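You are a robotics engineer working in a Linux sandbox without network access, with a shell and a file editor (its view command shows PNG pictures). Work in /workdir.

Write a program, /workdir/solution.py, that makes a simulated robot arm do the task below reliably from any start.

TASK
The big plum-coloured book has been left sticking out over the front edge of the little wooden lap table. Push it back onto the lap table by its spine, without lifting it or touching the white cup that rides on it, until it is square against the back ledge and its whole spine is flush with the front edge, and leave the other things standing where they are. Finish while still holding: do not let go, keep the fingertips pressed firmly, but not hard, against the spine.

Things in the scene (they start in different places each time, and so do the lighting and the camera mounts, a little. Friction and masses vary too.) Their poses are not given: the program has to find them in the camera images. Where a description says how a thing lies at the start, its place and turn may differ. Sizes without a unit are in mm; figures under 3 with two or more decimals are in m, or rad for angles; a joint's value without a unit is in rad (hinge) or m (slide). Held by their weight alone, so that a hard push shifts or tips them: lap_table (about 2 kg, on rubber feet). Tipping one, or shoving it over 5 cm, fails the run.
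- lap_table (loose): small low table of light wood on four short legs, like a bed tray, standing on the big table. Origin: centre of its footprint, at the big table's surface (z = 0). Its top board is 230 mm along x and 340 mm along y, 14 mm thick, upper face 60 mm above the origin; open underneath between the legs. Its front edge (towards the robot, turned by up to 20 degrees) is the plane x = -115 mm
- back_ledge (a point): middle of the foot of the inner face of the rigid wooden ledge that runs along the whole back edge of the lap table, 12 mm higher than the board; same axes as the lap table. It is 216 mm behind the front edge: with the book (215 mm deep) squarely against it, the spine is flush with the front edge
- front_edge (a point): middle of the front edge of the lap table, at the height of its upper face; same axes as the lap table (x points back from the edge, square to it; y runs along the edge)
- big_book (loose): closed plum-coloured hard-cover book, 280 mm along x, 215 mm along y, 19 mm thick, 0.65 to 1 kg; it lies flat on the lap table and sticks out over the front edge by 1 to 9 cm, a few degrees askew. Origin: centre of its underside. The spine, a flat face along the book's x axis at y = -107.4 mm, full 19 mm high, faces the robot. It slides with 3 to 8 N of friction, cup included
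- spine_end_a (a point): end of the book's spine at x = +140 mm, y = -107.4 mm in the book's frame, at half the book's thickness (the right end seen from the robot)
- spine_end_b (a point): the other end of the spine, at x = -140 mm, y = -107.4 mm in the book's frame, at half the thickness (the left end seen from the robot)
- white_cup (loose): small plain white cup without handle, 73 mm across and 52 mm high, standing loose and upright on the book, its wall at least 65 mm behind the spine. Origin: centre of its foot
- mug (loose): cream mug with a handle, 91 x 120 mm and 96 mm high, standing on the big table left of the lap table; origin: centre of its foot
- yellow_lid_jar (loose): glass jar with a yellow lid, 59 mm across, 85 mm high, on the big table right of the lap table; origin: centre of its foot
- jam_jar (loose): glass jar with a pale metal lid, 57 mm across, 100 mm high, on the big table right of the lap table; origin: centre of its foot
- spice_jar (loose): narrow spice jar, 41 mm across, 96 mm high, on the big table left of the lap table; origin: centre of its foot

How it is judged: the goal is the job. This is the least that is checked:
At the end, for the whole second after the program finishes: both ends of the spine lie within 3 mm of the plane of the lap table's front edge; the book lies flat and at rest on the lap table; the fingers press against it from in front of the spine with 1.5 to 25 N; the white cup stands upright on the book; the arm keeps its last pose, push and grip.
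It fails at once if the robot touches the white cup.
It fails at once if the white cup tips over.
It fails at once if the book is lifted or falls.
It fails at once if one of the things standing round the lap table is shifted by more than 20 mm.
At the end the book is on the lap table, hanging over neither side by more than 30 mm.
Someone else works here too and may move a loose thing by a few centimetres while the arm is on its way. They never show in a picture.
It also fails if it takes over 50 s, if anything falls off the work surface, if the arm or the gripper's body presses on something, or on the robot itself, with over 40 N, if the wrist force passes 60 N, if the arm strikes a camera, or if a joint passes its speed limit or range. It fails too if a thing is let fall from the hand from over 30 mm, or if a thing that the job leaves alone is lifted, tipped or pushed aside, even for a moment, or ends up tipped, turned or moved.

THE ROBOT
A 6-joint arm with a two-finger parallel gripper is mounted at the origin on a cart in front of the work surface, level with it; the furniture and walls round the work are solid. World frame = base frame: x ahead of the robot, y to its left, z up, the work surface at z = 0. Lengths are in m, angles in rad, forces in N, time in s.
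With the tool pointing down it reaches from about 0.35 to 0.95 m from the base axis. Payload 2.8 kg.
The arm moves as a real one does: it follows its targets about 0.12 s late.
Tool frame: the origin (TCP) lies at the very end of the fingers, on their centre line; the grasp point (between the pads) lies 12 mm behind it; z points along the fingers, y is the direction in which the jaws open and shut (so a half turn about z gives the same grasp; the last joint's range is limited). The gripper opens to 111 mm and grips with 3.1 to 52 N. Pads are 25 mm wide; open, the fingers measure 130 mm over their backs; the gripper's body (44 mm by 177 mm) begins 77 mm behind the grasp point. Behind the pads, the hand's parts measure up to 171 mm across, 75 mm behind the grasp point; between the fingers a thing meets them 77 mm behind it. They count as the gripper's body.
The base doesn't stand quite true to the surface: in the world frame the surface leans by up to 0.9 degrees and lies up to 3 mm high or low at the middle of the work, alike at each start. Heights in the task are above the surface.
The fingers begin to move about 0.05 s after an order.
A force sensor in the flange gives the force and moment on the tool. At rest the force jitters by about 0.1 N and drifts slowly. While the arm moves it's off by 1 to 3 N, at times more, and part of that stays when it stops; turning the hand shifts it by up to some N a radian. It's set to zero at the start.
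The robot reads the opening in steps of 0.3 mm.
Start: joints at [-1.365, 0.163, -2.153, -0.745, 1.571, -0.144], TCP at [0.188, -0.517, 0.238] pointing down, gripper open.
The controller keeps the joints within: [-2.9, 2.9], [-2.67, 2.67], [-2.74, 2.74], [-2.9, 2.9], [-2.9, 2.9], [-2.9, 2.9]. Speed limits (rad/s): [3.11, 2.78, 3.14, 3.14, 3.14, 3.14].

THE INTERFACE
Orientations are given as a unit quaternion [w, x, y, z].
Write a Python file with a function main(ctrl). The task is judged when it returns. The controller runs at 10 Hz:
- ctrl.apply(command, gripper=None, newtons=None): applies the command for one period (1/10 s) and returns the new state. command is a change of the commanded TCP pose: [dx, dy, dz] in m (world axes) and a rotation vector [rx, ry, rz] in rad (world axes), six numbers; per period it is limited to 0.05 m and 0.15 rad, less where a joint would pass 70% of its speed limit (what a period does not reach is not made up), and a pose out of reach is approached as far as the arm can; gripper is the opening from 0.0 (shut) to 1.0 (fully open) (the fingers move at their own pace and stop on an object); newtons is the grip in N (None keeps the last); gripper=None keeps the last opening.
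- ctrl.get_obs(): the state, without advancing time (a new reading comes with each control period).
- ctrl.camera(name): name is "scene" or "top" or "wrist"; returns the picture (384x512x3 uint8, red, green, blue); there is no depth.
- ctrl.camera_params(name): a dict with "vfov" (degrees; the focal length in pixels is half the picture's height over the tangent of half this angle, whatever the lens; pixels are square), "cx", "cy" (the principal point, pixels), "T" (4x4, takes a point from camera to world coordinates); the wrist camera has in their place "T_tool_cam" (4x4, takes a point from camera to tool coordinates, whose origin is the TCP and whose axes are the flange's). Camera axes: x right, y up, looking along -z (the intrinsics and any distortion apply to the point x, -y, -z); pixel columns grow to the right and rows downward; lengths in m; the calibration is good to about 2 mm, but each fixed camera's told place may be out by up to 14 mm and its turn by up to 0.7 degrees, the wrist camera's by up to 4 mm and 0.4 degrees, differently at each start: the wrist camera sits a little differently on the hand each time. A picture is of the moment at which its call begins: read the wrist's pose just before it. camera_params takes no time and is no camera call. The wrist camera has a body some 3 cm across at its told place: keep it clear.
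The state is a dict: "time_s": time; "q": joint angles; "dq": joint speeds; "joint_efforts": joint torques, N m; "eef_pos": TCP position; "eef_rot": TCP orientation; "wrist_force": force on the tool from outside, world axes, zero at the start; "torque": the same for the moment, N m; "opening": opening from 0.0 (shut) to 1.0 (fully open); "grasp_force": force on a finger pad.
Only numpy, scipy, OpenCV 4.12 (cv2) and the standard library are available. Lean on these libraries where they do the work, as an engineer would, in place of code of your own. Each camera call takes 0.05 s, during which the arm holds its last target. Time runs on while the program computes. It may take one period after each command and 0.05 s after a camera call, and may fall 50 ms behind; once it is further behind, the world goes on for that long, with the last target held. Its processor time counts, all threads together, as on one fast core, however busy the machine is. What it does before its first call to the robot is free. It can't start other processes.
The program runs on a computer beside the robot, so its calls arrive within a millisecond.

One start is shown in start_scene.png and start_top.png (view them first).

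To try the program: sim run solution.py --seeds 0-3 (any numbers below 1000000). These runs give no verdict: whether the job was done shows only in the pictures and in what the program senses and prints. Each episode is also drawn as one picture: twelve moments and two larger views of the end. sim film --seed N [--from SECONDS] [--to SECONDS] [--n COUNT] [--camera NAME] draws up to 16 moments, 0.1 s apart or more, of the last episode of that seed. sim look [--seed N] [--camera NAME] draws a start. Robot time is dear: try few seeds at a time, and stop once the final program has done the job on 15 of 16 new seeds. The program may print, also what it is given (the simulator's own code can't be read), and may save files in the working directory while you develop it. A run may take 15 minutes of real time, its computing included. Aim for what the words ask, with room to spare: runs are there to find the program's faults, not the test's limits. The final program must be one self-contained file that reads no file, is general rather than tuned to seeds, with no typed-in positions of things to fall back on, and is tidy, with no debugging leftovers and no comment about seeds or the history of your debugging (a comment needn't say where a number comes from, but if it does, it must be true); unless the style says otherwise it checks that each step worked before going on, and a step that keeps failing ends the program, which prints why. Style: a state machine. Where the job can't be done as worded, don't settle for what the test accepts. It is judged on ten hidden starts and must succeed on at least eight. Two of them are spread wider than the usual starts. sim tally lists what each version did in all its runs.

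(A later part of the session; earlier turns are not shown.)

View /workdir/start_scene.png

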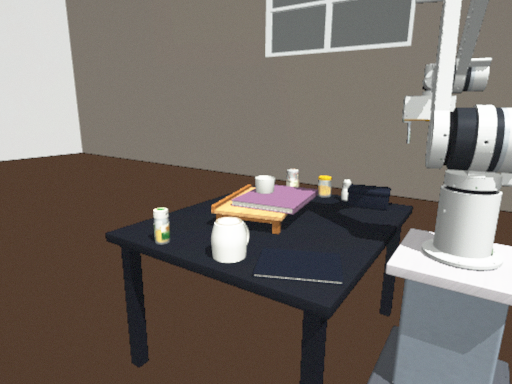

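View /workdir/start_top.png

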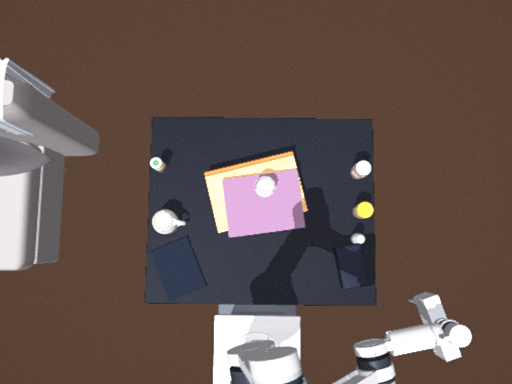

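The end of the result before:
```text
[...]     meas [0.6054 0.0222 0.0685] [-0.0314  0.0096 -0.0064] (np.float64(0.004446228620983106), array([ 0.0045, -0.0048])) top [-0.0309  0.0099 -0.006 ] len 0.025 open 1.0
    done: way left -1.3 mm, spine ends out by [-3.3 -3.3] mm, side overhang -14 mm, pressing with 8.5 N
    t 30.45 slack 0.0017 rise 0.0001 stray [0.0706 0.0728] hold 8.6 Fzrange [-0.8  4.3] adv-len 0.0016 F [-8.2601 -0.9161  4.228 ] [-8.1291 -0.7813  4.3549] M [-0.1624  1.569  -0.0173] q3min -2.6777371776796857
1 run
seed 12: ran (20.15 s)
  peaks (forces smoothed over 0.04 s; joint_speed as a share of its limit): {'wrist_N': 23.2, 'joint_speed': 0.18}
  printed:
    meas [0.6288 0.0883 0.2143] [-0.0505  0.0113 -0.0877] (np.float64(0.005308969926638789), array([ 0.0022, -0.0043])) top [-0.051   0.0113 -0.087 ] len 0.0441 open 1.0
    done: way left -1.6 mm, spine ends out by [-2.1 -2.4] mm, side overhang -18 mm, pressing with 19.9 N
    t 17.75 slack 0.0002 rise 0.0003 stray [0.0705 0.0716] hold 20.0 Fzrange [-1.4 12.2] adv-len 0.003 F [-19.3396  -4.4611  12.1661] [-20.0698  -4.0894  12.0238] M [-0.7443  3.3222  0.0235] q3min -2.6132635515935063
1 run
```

```bash
cd /workdir; sed -n '1,/^class PushPath/p' solution.py; python3 -m pyflakes solution.py 2>&1 | head
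```

```bash
cd /workdir; sim run solution.py --seeds 5000-5007 | grep -v -e printed
```

```text
"""Push the plum book home on the lap table and keep the fingertips pressed on its spine.

The top camera finds the book and the lap table roughly and the wrist camera measures them.
The two open fingers then steer the book square and push it until the ledge stops it.

A planar pose is an array (x, y, yaw). The book's and the lap table's poses are those of their
centres, with x pointing from the spine or the front edge towards the back.
"""
from collections import deque, namedtuple

import cv2
import numpy as np
from scipy.optimize import least_squares
from scipy.spatial.transform import Rotation

PERIOD = 0.1

# The things, in m.
BOOK_HALF = np.array([0.1074, 0.140])
BOARD_HALF = np.array([0.115, 0.170])
BOARD_TOP, LEDGE_TOP, BOOK_TOP = 0.060, 0.072, 0.079
LEDGE_X = 0.101                         # inner face of the ledge, in the lap table's frame
HOME_X = LEDGE_X - BOOK_HALF[0]         # the book's centre when it is against the ledge
SIDE_ROOM = BOARD_HALF[1] - BOOK_HALF[1]
MAX_OVERHANG = 0.030
MAX_SURFACE_ERROR = 0.005

# The robot, in m and rad.
SHOULDER_Z, SHOULDER_SIDE = 0.2974, 0.0791
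UPPER_ARM, FOREARM, WRIST_LINK, TOOL_LENGTH = 0.4162, 0.3506, 0.2192, 0.2319
MAX_ELBOW = 2.69
FULL_OPENING, FINGER_THICKNESS, FINGER_HALF_WIDTH = 0.111, 0.010, 0.0125

# The motion, in m, rad and s. Tilt is the angle by which the fingers point forward from straight down.
LOOK_Z, LOOK_TILT, LOOK_BACK = 0.35, 0.30, 0.09
PUSH_Z, CLEAR_Z, SAFE_Z = (BOARD_TOP + BOOK_TOP) / 2, BOOK_TOP + 0.020, BOOK_TOP + 0.100
START_TILT, MIN_TILT = 0.05, -0.35
# A joint that reverses sticks for some mm of tool travel. Tilting the hand steadily further as it
# pushes keeps the shoulder, the elbow and the wrist's pitch each turning one way.
TILT_PER_METRE = 2.0
STANDOFF, BACK_OFF = 0.016, 0.010
TRAVEL_SPEED, LOWER_SPEED, TURN_SPEED = 0.25, 0.04, 0.7
TOUCH_SPEED, PUSH_SPEED, CREEP_SPEED = 0.008, 0.015, 0.004
CREEP_ZONE = 0.006                      # the last part of the way to the ledge
TURN_RADIUS = 0.22                      # a curve gentle enough to keep both fingers on the spine
MAX_DRIFT, MAX_CLIMB = 0.3, 0.1         # sideways and vertical travel per forward travel
MAX_RISE = 0.002                        # how far the fingertips may leave the spine's mid height

# Forces, in N.
TOUCH_FORCE, BUMP_FORCE, JAM_FORCE = 1.8, 8.0, 15.0
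HOLD_EXTRA = 4.5                        # the holding force is the book's sliding friction plus this
HOLD_RANGE, HOLD_BAND, FIRM_RANGE = (8.0, 12.0), 1.0, (4.0, 18.0)
DRAG = 1.0                              # downward drag on the spine, against lifting it
FORCE_GAIN = 3e-5                       # m of correction per period and N of error

# Checks, in m and s.
MOVED_TOLERANCE = 0.006                 # between two pictures of the top camera
CAMERA_TOLERANCE = 0.006                # between the top camera and the wrist camera
TRAVEL_TOLERANCE, SEEN_TOLERANCE = 0.002, 0.003
OVERRUN_STEP, TABLE_SLIP = 0.004, 0.0015
MAX_SETBACKS, LAST_RETRY_TIME, DEADLINE = 5, 34.0, 47.0


class Setback(Exception):
    """A step did not work; the job may be taken up again from a safe height."""


# ---------------------------------------------------------------- planar geometry

def rot2(yaw):
    c, s = np.cos(yaw), np.sin(yaw)
    return np.array([[c, -s], [s, c]])


def place(pose, points):
    """Points of a pose's frame, in the frame that the pose is given in."""
    return np.asarray(points) @ rot2(pose[2]).T + pose[:2]


def compose(frame, pose):
    return np.r_[place(frame, pose[:2]), frame[2] + pose[2]]


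def relative(frame, pose):
    return np.r_[(pose[:2] - frame[:2]) @ rot2(frame[2]), pose[2] - frame[2]]


def corners(pose, half):
    return place(pose, half * [[1, 1], [1, -1], [-1, -1], [-1, 1]])


class Surface(namedtuple("Surface", "anchor height slope")):
    """The plane of the big table."""

    def z_at(self, xy):
        return self.height + (xy - self.anchor) @ self.slope


LEVEL = Surface(np.zeros(2), 0.0, np.zeros(2))


class Layout(namedtuple("Layout", "book table surface")):
    """Where one picture puts the book, the lap table and the surface under them."""

    @property
    def book_on_table(self):
        return relative(self.table, self.book)

    @property
    def spine_offsets(self):
        """How far the two ends of the spine stick out over the front edge."""
        return -BOARD_HALF[0] - corners(self.book_on_table, BOOK_HALF)[2:, 0]

    @property
    def side_overhang(self):
        return np.abs(corners(self.book_on_table, BOOK_HALF)[:, 1]).max() - BOARD_HALF[1]

    def shift_from(self, other):
        moves = np.vstack([corners(self.book, BOOK_HALF) - corners(other.book, BOOK_HALF),
                           corners(self.table, BOARD_HALF) - corners(other.table, BOARD_HALF)])
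        return np.linalg.norm(moves, axis=1).max()


# ---------------------------------------------------------------- vision

class View:
    """A picture, its camera, and its pixels sorted into book, wood and dark background."""

    def __init__(self, image, params, cam_to_world):
        self.focal = image.shape[0] / 2 / np.tan(np.radians(params["vfov"]) / 2)
        self.centre = np.array([params["cx"], params["cy"]])
        self.axes = cam_to_world[:3, :3] * [1, -1, -1]
        self.origin = cam_to_world[:3, 3]
        self.pixel_size = (self.origin[2] - BOOK_TOP) / self.focal

        self.red, green, blue = cv2.split(image.astype(np.float32))
        self.magenta = np.minimum(self.red, blue) - green
        hsv = cv2.cvtColor(cv2.GaussianBlur(image, (3, 3), 0), cv2.COLOR_RGB2HSV)
        cover = cv2.inRange(hsv, (135, 15, 100), (175, 160, 255)) > 0
        if cover.sum() < 500:
            raise Setback("the book is not in the picture")
        dim = 0.55 * float(np.median(hsv[..., 2][cover]))
        self.plum = cv2.compare(cv2.GaussianBlur(self.magenta, (3, 3), 0),
                                0.4 * float(np.median(self.magenta[cover])), cv2.CMP_GT)
        # The wood may be lit to white, so it is told by brightness. The ledge's unlit face is bridged.
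        bridge = np.ones((int(0.008 / self.pixel_size) * 2 + 1,) * 2, np.uint8)
        bright = cv2.inRange(hsv, (0, 0, dim), (180, 255, 255))
        self.wood = cv2.morphologyEx(bright & ~self.plum, cv2.MORPH_CLOSE, bridge)
        self.dark = ~(bright | self.wood)

    def project(self, xy, z):
        z = np.broadcast_to(z, xy.shape[:-1])[..., None]
        local = (np.concatenate([xy, z], axis=-1) - self.origin) @ self.axes
        return self.centre + self.focal * local[..., :2] / local[..., 2:]

    def on_plane(self, pixels, height, surface=LEVEL):
        """Where the pixels' rays reach a height above the surface."""
        rays = np.c_[(pixels - self.centre) / self.focal, np.ones(len(pixels))] @ self.axes.T
        drop = height + surface.z_at(self.origin[:2]) - self.origin[2]
        return self.origin[:2] + rays[:, :2] * (drop / (rays[:, 2] - rays[:, :2] @ surface.slope))[:, None]


def sample(picture, pixels):
    return cv2.remap(picture, pixels.astype(np.float32), None, cv2.INTER_LINEAR)


def grid(xs, ys):
    return np.stack(np.meshgrid(xs, ys, indexing="ij"), axis=-1)


def rough_book(view):
    """The book's pose from the largest plum patch, going by its back: the hand may hide the spine."""
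    mask = cv2.morphologyEx(view.plum, cv2.MORPH_OPEN, np.ones((5, 5), np.uint8))
    patches, _ = cv2.findContours(mask, cv2.RETR_EXTERNAL, cv2.CHAIN_APPROX_NONE)
    if not patches:
        raise Setback("the book is not in the picture")
    outline = view.on_plane(max(patches, key=cv2.contourArea)[:, 0], BOOK_TOP)
    centre, size, angle = cv2.minAreaRect(outline.astype(np.float32))
    yaw = (np.radians(angle + (90 if size[0] > size[1] else 0)) + np.pi / 2) % np.pi - np.pi / 2
    return compose(np.r_[centre, yaw], np.array([min(size) / 2 - BOOK_HALF[0], 0, 0]))


def rough_table(view, book):
    """The lap table's pose from the lines behind and beside the book where wood gives way to dark."""
    step, gap = 0.002, 3

    def wood_ends(frame, points, height):
        pixels = view.project(place(frame, points), height)
        return np.sum((sample(view.wood, pixels)[:-gap] / 255) * sample(view.dark, pixels)[gap:], axis=1)

    depths = BOOK_HALF[0] + step * np.arange(80)
    behind = grid(depths, np.linspace(-BOOK_HALF[1], BOOK_HALF[1], 30))
    yaws = book[2] + np.radians(np.arange(-20, 21))
    scores = np.array([wood_ends(np.r_[book[:2], yaw], behind, LEDGE_TOP) for yaw in yaws])
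    best_yaw, best_depth = np.unravel_index(np.argmax(scores), scores.shape)
    frame, back = np.r_[book[:2], yaws[best_yaw]], depths[best_depth] + step * gap / 2

    sides = BOARD_HALF[1] + step * (np.arange(-45, 46 + gap) - gap / 2)
    beside = grid(back - np.linspace(0.005, 0.2, 30), sides).swapaxes(0, 1)
    scores = wood_ends(frame, beside, BOARD_TOP) + wood_ends(frame, beside * [1, -1], BOARD_TOP)[::-1]
    side = sides[np.argmax(scores)] + step * gap / 2 - BOARD_HALF[1]
    return compose(frame, np.array([back - BOARD_HALF[0], side, 0]))


class Outline:
    """Points along some edges of a rectangle; an edge is given as (outward normal, height)."""

    def __init__(self, name, half, edges):
        along = np.linspace(-0.92, 0.92, 40)[:, None]
        self.name = name
        self.points = np.vstack([half * (np.array(n) + along * np.array(n[::-1])) for n, _ in edges])
        self.normals = np.repeat([n for n, _ in edges], len(along), axis=0)
        self.heights = np.repeat([z for _, z in edges], len(along))


BOOK_OUTLINE = Outline("book", BOOK_HALF, [(n, BOOK_TOP) for n in ((1, 0), (-1, 0), (0, 1), (0, -1))])
TABLE_OUTLINE = Outline("lap table", BOARD_HALF,
                        [((1, 0), LEDGE_TOP), ((0, 1), BOARD_TOP), ((0, -1), BOARD_TOP)])


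class Edges:
    """The picture's edge points near an outline: where `shade` falls between two classes of pixel."""

    def __init__(self, view, outline, pose, surface, reach, shade, inside, outside):
        points, normals = place(pose, outline.points), outline.normals @ rot2(pose[2]).T
        z = outline.heights + surface.z_at(points)
        step, margin = view.pixel_size / 2, 4
        count = int(reach / step) + 2 * margin
        offsets = np.arange(-count, count + 1) * step
        scans = view.project(points[:, None] + offsets[:, None] * normals[:, None], z[:, None])
        is_step = ((sample(inside, scans)[:, :-2 * margin] > 127)
                   & (sample(outside, scans)[:, 2 * margin:] > 127))
        fall = np.maximum(-np.gradient(sample(shade, scans), axis=1), 1e-3)
        peak = np.argmax(fall[:, margin:-margin] * is_step, axis=1) + margin
        window = peak[:, None] + np.arange(-3, 4)
        offset = np.average(offsets[window], weights=np.take_along_axis(fall, window, axis=1) ** 2, axis=1)
        self.view, self.outline, self.found = view, outline, is_step.any(axis=1)
        self.pixels = view.project(points + offset[:, None] * normals, z)

    def misfit(self, pose, surface, swell):
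        """How far the edge points lie outside the outline, in pixels."""
        seen = self.view.on_plane(self.pixels, self.outline.heights, surface)
        away = (seen - pose[:2]) @ rot2(pose[2]) - self.outline.points
        return (np.sum(away * self.outline.normals, axis=1) / self.view.pixel_size - swell)[self.found]

    def check(self, pose, surface, swell):
        agreeing = np.abs(self.misfit(pose, surface, swell)) < 1.0
        lengthwise, sideways = np.abs(self.outline.normals[self.found][agreeing]).sum(axis=0)
        if lengthwise < 20 or sideways < 10:
            raise Setback(f"the {self.outline.name}'s outline does not fit the picture")


def locate(view):
    """Fit the outlines of the book and the lap table to a picture.

    From close by, their known sizes also give the height and slope of the surface. Each outline
    may be swollen by a part of a pixel, as glare does to it.
    """
    book = rough_book(view)
    close = view.pixel_size < 0.002
    spread = np.r_[0.15, 0.3, [0.01, 0.015, 0.015] if close else [1e-4] * 3]

    def unpack(state):
        surface = Surface(book[:2], state[8], state[9:])
        return (state[:3], surface, state[6]), (state[3:6], surface, state[7])

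    state = np.r_[book, rough_table(view, book), np.zeros(5)]
    for reach, outlier in ((0.015, 2.0), (3 * view.pixel_size, 0.7)):
        of_book, of_table = unpack(state)
        edges = (Edges(view, BOOK_OUTLINE, *of_book[:2], reach, view.magenta, view.plum, ~view.plum),
                 Edges(view, TABLE_OUTLINE, *of_table[:2], reach, view.red, view.wood, view.dark))

        def residuals(trial):
            misfit = np.concatenate([e.misfit(*values) for e, values in zip(edges, unpack(trial))])
            return np.r_[misfit / np.hypot(1, misfit / outlier), trial[6:] / spread]

        state = least_squares(residuals, state, x_scale=np.r_[[0.01] * 6, spread], max_nfev=12).x
    for edge, values in zip(edges, unpack(state)):
        edge.check(*values)
    return Layout(state[:3], state[3:6], unpack(state)[0][1])


def widest_free_opening(view, layout):
    """The widest opening at which the fingers would not come down on something before the spine."""
    margin = 0.010
    depths = -BOOK_HALF[0] - np.linspace(margin, STANDOFF + 2 * FINGER_HALF_WIDTH + margin, 12)
    for opening in (1.0, 0.8, 0.6, 0.4):
        half_width = opening * FULL_OPENING / 2 + FINGER_THICKNESS + margin
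        points = grid(depths, np.linspace(-half_width, half_width, 50))
        off_table = place(layout.book_on_table, points)[..., 0] < -BOARD_HALF[0] - margin
        bright = sample(view.dark | view.plum, view.project(place(layout.book, points), PUSH_Z)) < 127
        if np.count_nonzero(bright & off_table) < 4:
            return opening
    raise Setback("something stands where the fingers must come down")


# ---------------------------------------------------------------- the arm

def elbow_angle(position, rotation):
    """How far the elbow must fold for a tool pose."""
    axis = rotation.apply([0, 0, 1])
    wrist = position - TOOL_LENGTH * axis
    radius = np.sqrt(max(wrist[0] ** 2 + wrist[1] ** 2 - SHOULDER_SIDE ** 2, 1e-6))
    azimuth = np.arctan2(wrist[1], wrist[0]) - np.arctan2(SHOULDER_SIDE, radius)
    pitch = np.arctan2(axis[0] * np.cos(azimuth) + axis[1] * np.sin(azimuth), -axis[2])
    span = np.hypot(radius - WRIST_LINK * np.cos(pitch), wrist[2] - WRIST_LINK * np.sin(pitch) - SHOULDER_Z)
    return np.arccos(np.clip((span ** 2 - UPPER_ARM ** 2 - FOREARM ** 2) / (2 * UPPER_ARM * FOREARM), -1, 1))


def hand_pose(pose, z, tilt):
    """The tool pose that puts the fingertips' leading edge at a planar pose and height."""
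    rotation = Rotation.from_euler("ZYX", [pose[2], -tilt, np.pi])
    # Fingers that lean back meet the spine's upper edge, a little way up from their tips.
    lead = FINGER_HALF_WIDTH + max(-tilt, 0) * (BOOK_TOP - PUSH_Z)
    return np.r_[pose[:2], z] - rotation.apply([lead, 0, 0]), rotation


def reachable_tilt(pose, z, wanted):
    """The wanted tilt, or as much of it as keeps the elbow off its limit close to the base."""
    for tilt in np.arange(wanted, MIN_TILT, -0.02):
        if elbow_angle(*hand_pose(pose, z, tilt)) <= MAX_ELBOW:
            return tilt
    raise Setback("the book is too close to the robot to be reached")


class Arm:
    """Absolute tool targets on top of the controller's increments."""

    def __init__(self, ctrl):
        self.ctrl = ctrl
        self.obs = ctrl.get_obs()
        self.target = self.pose
        self.opening = 1.0
        self.force_zero = np.zeros(3)

    @property
    def pose(self):
        return np.array(self.obs["eef_pos"]), Rotation.from_quat(np.roll(self.obs["eef_rot"], -1))

    @property
    def force(self):
        return self.obs["wrist_force"] - self.force_zero

    def step(self, position, rotation):
        change = np.r_[position - self.target[0], (rotation * self.target[1].inv()).as_rotvec()]
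        self.obs = self.ctrl.apply(change, gripper=self.opening)
        self.target = position, rotation

    def wait(self, periods):
        """Hold still and return the mean force."""
        forces = []
        for _ in range(periods):
            self.step(*self.target)
            forces.append(self.force)
        return np.mean(forces, axis=0)

    def zero_force(self):
        self.force_zero = self.force_zero + self.wait(3)

    def move(self, position, rotation, speed=TRAVEL_SPEED, guarded=True):
        """Move through free space, swinging round the base, and check the arrival."""
        start, start_rotation = self.target
        turn = (rotation * start_rotation.inv()).as_rotvec()
        duration = 1.5 * max(np.linalg.norm(position - start) / speed, np.linalg.norm(turn) / TURN_SPEED)
        first, last = (np.array([np.hypot(x, y), np.arctan2(y, x), z]) for x, y, z in (start, position))
        for t in np.linspace(0, 1, int(duration / PERIOD) + 3)[1:]:
            share = t * t * (3 - 2 * t)
            radius, azimuth, z = first + share * (last - first)
            self.step(np.array([radius * np.cos(azimuth), radius * np.sin(azimuth), z]),
                      Rotation.from_rotvec(share * turn) * start_rotation)
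            if guarded and np.linalg.norm(self.force) > BUMP_FORCE:
                self.step(*self.pose)
                raise Setback("the hand bumped into something")
        self.wait(3)
        if np.linalg.norm(self.pose[0] - position) > 0.005:
            self.target = self.pose
            raise Setback("the arm did not reach its target")

    def view(self, camera):
        params = self.ctrl.camera_params(camera)
        self.obs = self.ctrl.get_obs()
        image = self.ctrl.camera(camera)
        if camera != "wrist":
            return View(image, params, np.asarray(params["T"]))
        tool = np.eye(4)
        tool[:3, 3], tool[:3, :3] = self.pose[0], self.pose[1].as_matrix()
        return View(image, params, tool @ params["T_tool_cam"])


# ---------------------------------------------------------------- the job

class PushPath:
solution.py:9:1: 'collections.deque' imported but unused
```

```text
seed 5000: ran (20.15 s)
  peaks (forces smoothed over 0.04 s; joint_speed as a share of its limit): {'wrist_N': 9.19, 'joint_speed': 0.19}
    done: way left -0.6 mm, spine ends out by [-2.  -2.8] mm, side overhang -29 mm, pressing with 8.4 N
seed 5001: ran (19.05 s)
  peaks (forces smoothed over 0.04 s; joint_speed as a share of its limit): {'wrist_N': 9.47, 'joint_speed': 0.17}
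    done: way left -1.3 mm, spine ends out by [-2.  -2.8] mm, side overhang -25 mm, pressing with 8.9 N
seed 5002: ran (19.35 s)
  peaks (forces smoothed over 0.04 s; joint_speed as a share of its limit): {'wrist_N': 9.58, 'joint_speed': 0.16}
    done: way left -1.1 mm, spine ends out by [-2.4 -2.4] mm, side overhang -24 mm, pressing with 8.9 N
seed 5003: ran (20.45 s)
  peaks (forces smoothed over 0.04 s; joint_speed as a share of its limit): {'wrist_N': 7.48, 'joint_speed': 0.18}
    done: way left -1.0 mm, spine ends out by [-2.1 -2.9] mm, side overhang -23 mm, pressing with 8.3 N
seed 5004: ran (20.45 s)
  peaks (forces smoothed over 0.04 s; joint_speed as a share of its limit): {'wrist_N': 9.5, 'joint_speed': 0.2}
    done: way left -0.4 mm, spine ends out by [-2.5 -0.9] mm, side overhang -27 mm, pressing with 8.4 N
seed 5005: ran (17.25 s)
  peaks (forces smoothed over 0.04 s; joint_speed as a share of its limit): {'wrist_N': 9.08, 'joint_speed': 0.18}
    done: way left -0.7 mm, spine ends out by [-2.7 -2.1] mm, side overhang -27 mm, pressing with 8.4 N
seed 5006: ran (20.25 s)
  peaks (forces smoothed over 0.04 s; joint_speed as a share of its limit): {'wrist_N': 9.38, 'joint_speed': 0.18}
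    done: way left -1.3 mm, spine ends out by [-2.4 -2.1] mm, side overhang -22 mm, pressing with 8.8 N
seed 5007: ran (20.35 s)
  peaks (forces smoothed over 0.04 s; joint_speed as a share of its limit): {'wrist_N': 10.66, 'joint_speed': 0.16}
    done: way left -1.8 mm, spine ends out by [-2.3 -1.9] mm, side overhang -13 mm, pressing with 10.1 N
seed 5000 drawn, picture: /workdir/pics/film_32_5000.png
seed 5001 drawn, picture: /workdir/pics/film_32_5001.png
seed 5002 drawn, picture: /workdir/pics/film_32_5002.png
seed 5003 drawn, picture: /workdir/pics/film_32_5003.png
seed 5004 drawn, picture: /workdir/pics/film_32_5004.png
seed 5005 drawn, picture: /workdir/pics/film_32_5005.png
seed 5006 drawn, picture: /workdir/pics/film_32_5006.png
seed 5007 drawn, picture: /workdir/pics/film_32_5007.png
8 run
```

```bash
cd /workdir; sed -i 's/from collections import deque, namedtuple/from collections import namedtuple/' solution.py; cat solution.py > exp.py; cat >> exp.py <<'E'
def main(ctrl):
    np.set_printoptions(precision=4,suppress=True)
    j=Job(ctrl); j.run(); print('torque',j.arm.obs['torque'])
    j.withdraw(); j.survey(); j.measure(); print('wrist',j.layout.spine_offsets,'top',j.overhead.spine_offsets)
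    j.approach(); j.lower(); j.touch(); j.push(); j.hold_force=15; j.seat(); j.verify()
    j.withdraw(); j.survey(); j.measure(); print('wrist',j.layout.spine_offsets,'top',j.overhead.spine_offsets)
E
sim run exp.py --seeds 5004
```

```text
seed 5004: ran (36.6 s)
  peaks (forces smoothed over 0.04 s; joint_speed as a share of its limit): {'wrist_N': 18.58, 'joint_speed': 0.33}
  printed:
    done: way left -0.4 mm, spine ends out by [-2.5 -0.9] mm, side overhang -27 mm, pressing with 8.4 N
    torque [-0.1599  1.5713 -0.0874]
    wrist [-0.002  -0.0011] top [-0.0021 -0.0013]
    done: way left 0.1 mm, spine ends out by [-2.8 -2.6] mm, side overhang -27 mm, pressing with 14.9 N
    wrist [-0.0016 -0.0018] top [-0.002  -0.0019]
seed 5004 drawn, picture: /workdir/pics/film_33_5004.png
1 run
```

```bash
cd /workdir; sed -i 's/^HOLD_EXTRA = 4.5 /HOLD_EXTRA = 7.0 /; s/HOLD_RANGE, HOLD_BAND, FIRM_RANGE = (8.0, 12.0), 1.0, (4.0, 18.0)/HOLD_RANGE, HOLD_BAND, FIRM_RANGE = (10.0, 13.0), 1.0, (4.0, 18.0)/; s/^FORCE_GAIN = 3e-5  /FORCE_GAIN = 2.5e-5/' solution.py; grep -n -e ^HOLD -e ^FORCE solution.py; python3 -m pyflakes solution.py; sim run solution.py --seeds 7100-7107 | grep -v -e printed -e drawn
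```

```text
51:HOLD_EXTRA = 7.0                        # the holding force is the book's sliding friction plus this
52:HOLD_RANGE, HOLD_BAND, FIRM_RANGE = (10.0, 13.0), 1.0, (4.0, 18.0)
54:FORCE_GAIN = 2.5e-5                     # m of correction per period and N of error
seed 7100: ran (19.15 s)
  peaks (forces smoothed over 0.04 s; joint_speed as a share of its limit): {'wrist_N': 11.34, 'joint_speed': 0.2}
    done: way left -1.0 mm, spine ends out by [-2.4 -3.3] mm, side overhang -21 mm, pressing with 10.2 N
seed 7101: ran (20.85 s)
  peaks (forces smoothed over 0.04 s; joint_speed as a share of its limit): {'wrist_N': 12.19, 'joint_speed': 0.17}
    done: way left -1.1 mm, spine ends out by [-1.5 -1.5] mm, side overhang -27 mm, pressing with 10.7 N
seed 7102: ran (20.05 s)
  peaks (forces smoothed over 0.04 s; joint_speed as a share of its limit): {'wrist_N': 13.4, 'joint_speed': 0.2}
    done: way left -1.2 mm, spine ends out by [-2.  -2.6] mm, side overhang -25 mm, pressing with 12.2 N
seed 7103: ran (19.35 s)
  peaks (forces smoothed over 0.04 s; joint_speed as a share of its limit): {'wrist_N': 12.12, 'joint_speed': 0.19}
    done: way left -1.2 mm, spine ends out by [-2.8 -2. ] mm, side overhang -27 mm, pressing with 10.4 N
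seed 7104: ran (19.75 s)
  peaks (forces smoothed over 0.04 s; joint_speed as a share of its limit): {'wrist_N': 12.68, 'joint_speed': 0.15}
    done: way left -1.3 mm, spine ends out by [-3.  -2.1] mm, side overhang -12 mm, pressing with 11.7 N
seed 7105: ran (19.05 s)
  peaks (forces smoothed over 0.04 s; joint_speed as a share of its limit): {'wrist_N': 12.48, 'joint_speed': 0.17}
    done: way left -1.3 mm, spine ends out by [-2.6 -2.7] mm, side overhang -21 mm, pressing with 11.6 N
seed 7106: ran (19.65 s)
  peaks (forces smoothed over 0.04 s; joint_speed as a share of its limit): {'wrist_N': 10.99, 'joint_speed': 0.18}
    done: way left -1.0 mm, spine ends out by [-2.3 -2.2] mm, side overhang -20 mm, pressing with 10.1 N
seed 7107: ran (20.05 s)
  peaks (forces smoothed over 0.04 s; joint_speed as a share of its limit): {'wrist_N': 11.42, 'joint_speed': 0.2}
    done: way left -1.6 mm, spine ends out by [-2.5 -2.8] mm, side overhang -15 mm, pressing with 10.6 N
8 run
```

```bash
cd /workdir; sim run solution.py --seeds 7108-7115 | grep -v -e printed -e drawn; sim tally solution.py; python3 -c "
import cv2,glob,numpy as np
F=sorted(glob.glob('pics/film_*_71??.png'),key=lambda f:f[-8:]);T=[]
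for f in F:
    i=cv2.imread(f); T.append(np.hstack([cv2.resize(i[675:,:600],(240,180)),cv2.resize(i[800:1025,750:1050],(240,180))]))
cv2.imwrite('m.png',np.vstack([np.hstack(T[k:k+4]) for k in range(0,16,4)]))"
```

View /workdir/m.png

```text
seed 7108: ran (19.65 s)
  peaks (forces smoothed over 0.04 s; joint_speed as a share of its limit): {'wrist_N': 12.4, 'joint_speed': 0.2}
    done: way left -1.3 mm, spine ends out by [-3.4 -1.3] mm, side overhang -22 mm, pressing with 10.4 N
seed 7109: ran (18.15 s)
  peaks (forces smoothed over 0.04 s; joint_speed as a share of its limit): {'wrist_N': 13.19, 'joint_speed': 0.19}
    done: way left -0.5 mm, spine ends out by [-3.3 -2.8] mm, side overhang -28 mm, pressing with 10.9 N
seed 7110: ran (20.95 s)
  peaks (forces smoothed over 0.04 s; joint_speed as a share of its limit): {'wrist_N': 13.23, 'joint_speed': 0.17}
    done: way left -1.8 mm, spine ends out by [-1.9 -2.2] mm, side overhang -27 mm, pressing with 11.2 N
seed 7111: ran (18.35 s)
  peaks (forces smoothed over 0.04 s; joint_speed as a share of its limit): {'wrist_N': 11.51, 'joint_speed': 0.2}
    done: way left -1.0 mm, spine ends out by [-2.9 -1.9] mm, side overhang -26 mm, pressing with 10.8 N
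seed 7112: ran (17.85 s)
  peaks (forces smoothed over 0.04 s; joint_speed as a share of its limit): {'wrist_N': 11.93, 'joint_speed': 0.18}
    done: way left -1.2 mm, spine ends out by [-2.7 -2.7] mm, side overhang -25 mm, pressing with 10.9 N
seed 7113: ran (20.55 s)
  peaks (forces smoothed over 0.04 s; joint_speed as a share of its limit): {'wrist_N': 11.51, 'joint_speed': 0.18}
    done: way left -0.7 mm, spine ends out by [-1.8 -1.7] mm, side overhang -13 mm, pressing with 10.1 N
seed 7114: ran (20.35 s)
  peaks (forces smoothed over 0.04 s; joint_speed as a share of its limit): {'wrist_N': 12.12, 'joint_speed': 0.16}
    done: way left -1.5 mm, spine ends out by [-2.3 -2.6] mm, side overhang -28 mm, pressing with 11.5 N
seed 7115: ran (20.75 s)
  peaks (forces smoothed over 0.04 s; joint_speed as a share of its limit): {'wrist_N': 12.91, 'joint_speed': 0.19}
    done: way left -1.6 mm, spine ends out by [-2.6 -2.5] mm, side overhang -21 mm, pressing with 11.6 N
8 run
versions 1-1: 1 runs
version 2, probe.py: 1 runs, on seeds 2; peak wrist force 1 N, highest fall 0 mm, largest shift of a thing to be left alone 0 mm
version 3, dev.py: 1 runs, on seeds 2; peak wrist force 1 N, highest fall 0 mm, largest shift of a thing to be left alone 0 mm
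version 4, dev.py: 1 runs, on seeds 2; peak wrist force 18 N, highest fall 0 mm, largest shift of a thing to be left alone 0 mm
version 5, dev.py: 7 runs, on seeds 11-15,28-29; peak wrist force 14 N, highest fall 0 mm, largest shift of a thing to be left alone 0 mm
version 6, exp.py: 1 runs, on seeds 12; peak wrist force 16 N, highest fall 0 mm, largest shift of a thing to be left alone 0 mm
version 7, dev.py: 5 runs, on seeds 12,20-23; peak wrist force 18 N, highest fall 0 mm, largest shift of a thing to be left alone 0 mm
version 8, dev.py: 5 runs, on seeds 12,21-23,29; peak wrist force 11 N, highest fall 0 mm, largest shift of a thing to be left alone 0 mm
version 9, exp.py: 1 runs, on seeds 3; peak wrist force 10 N, highest fall 0 mm, largest shift of a thing to be left alone 0 mm
version 10, exp2.py: 1 runs, on seeds 12; peak wrist force 23 N, highest fall 0 mm, largest shift of a thing to be left alone 0 mm
version 11, solution.py: 8 runs, on seeds 5000-5007; peak wrist force 11 N, highest fall 0 mm, largest shift of a thing to be left alone 0 mm
version 12, exp.py: 1 runs, on seeds 5004; peak wrist force 19 N, highest fall 0 mm, largest shift of a thing to be left alone 0 mm
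version 13, solution.py as it stands: 16 runs, on seeds 7100-7115; peak wrist force 13 N, highest fall 0 mm, largest shift of a thing to be left alone 0 mm
```

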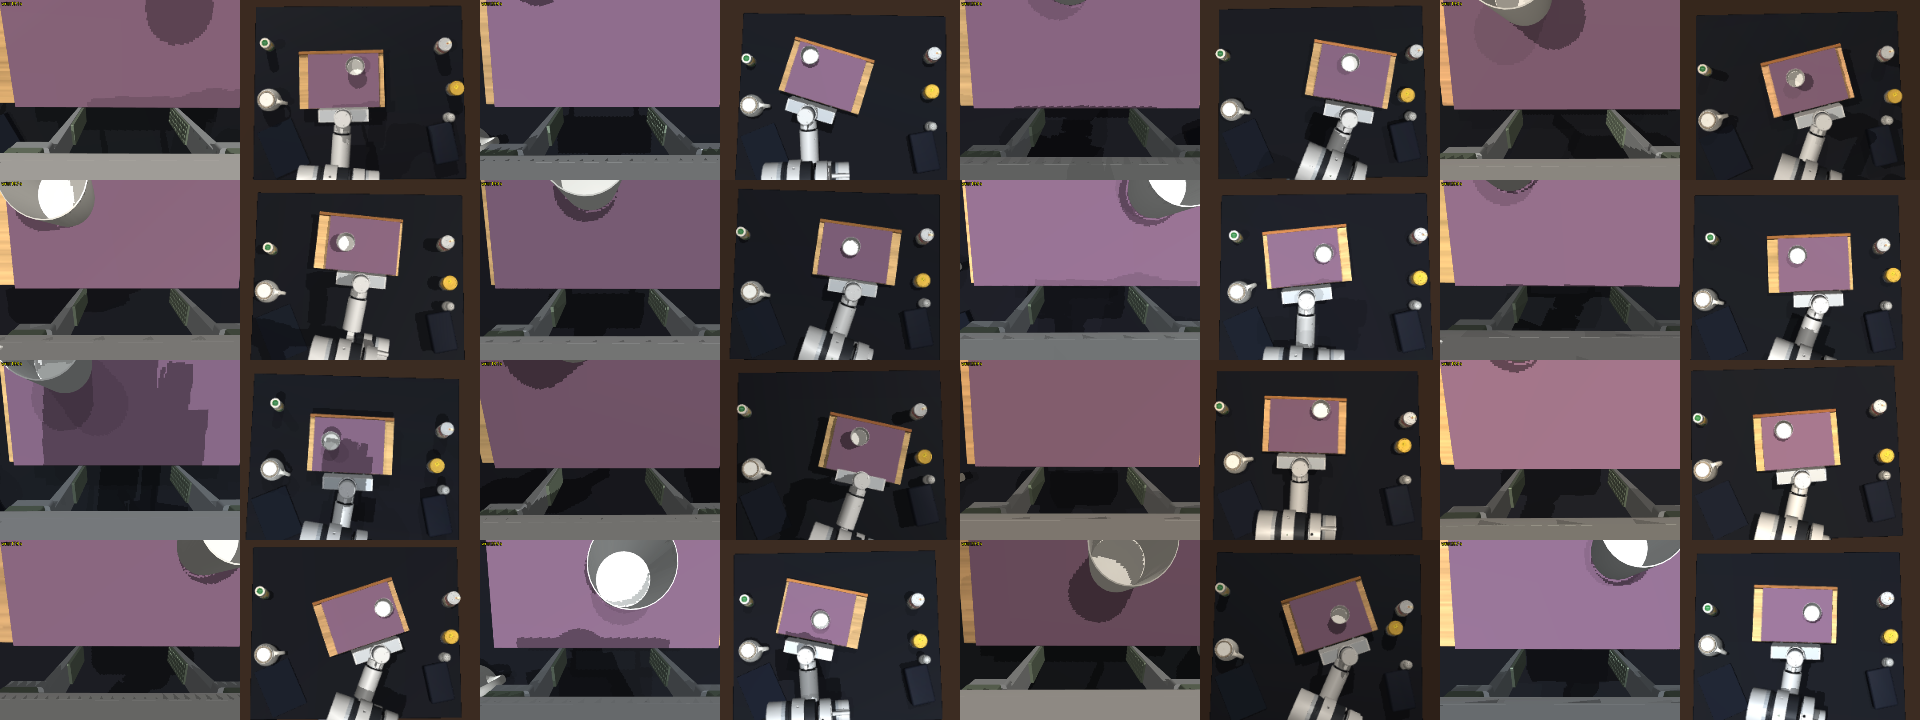

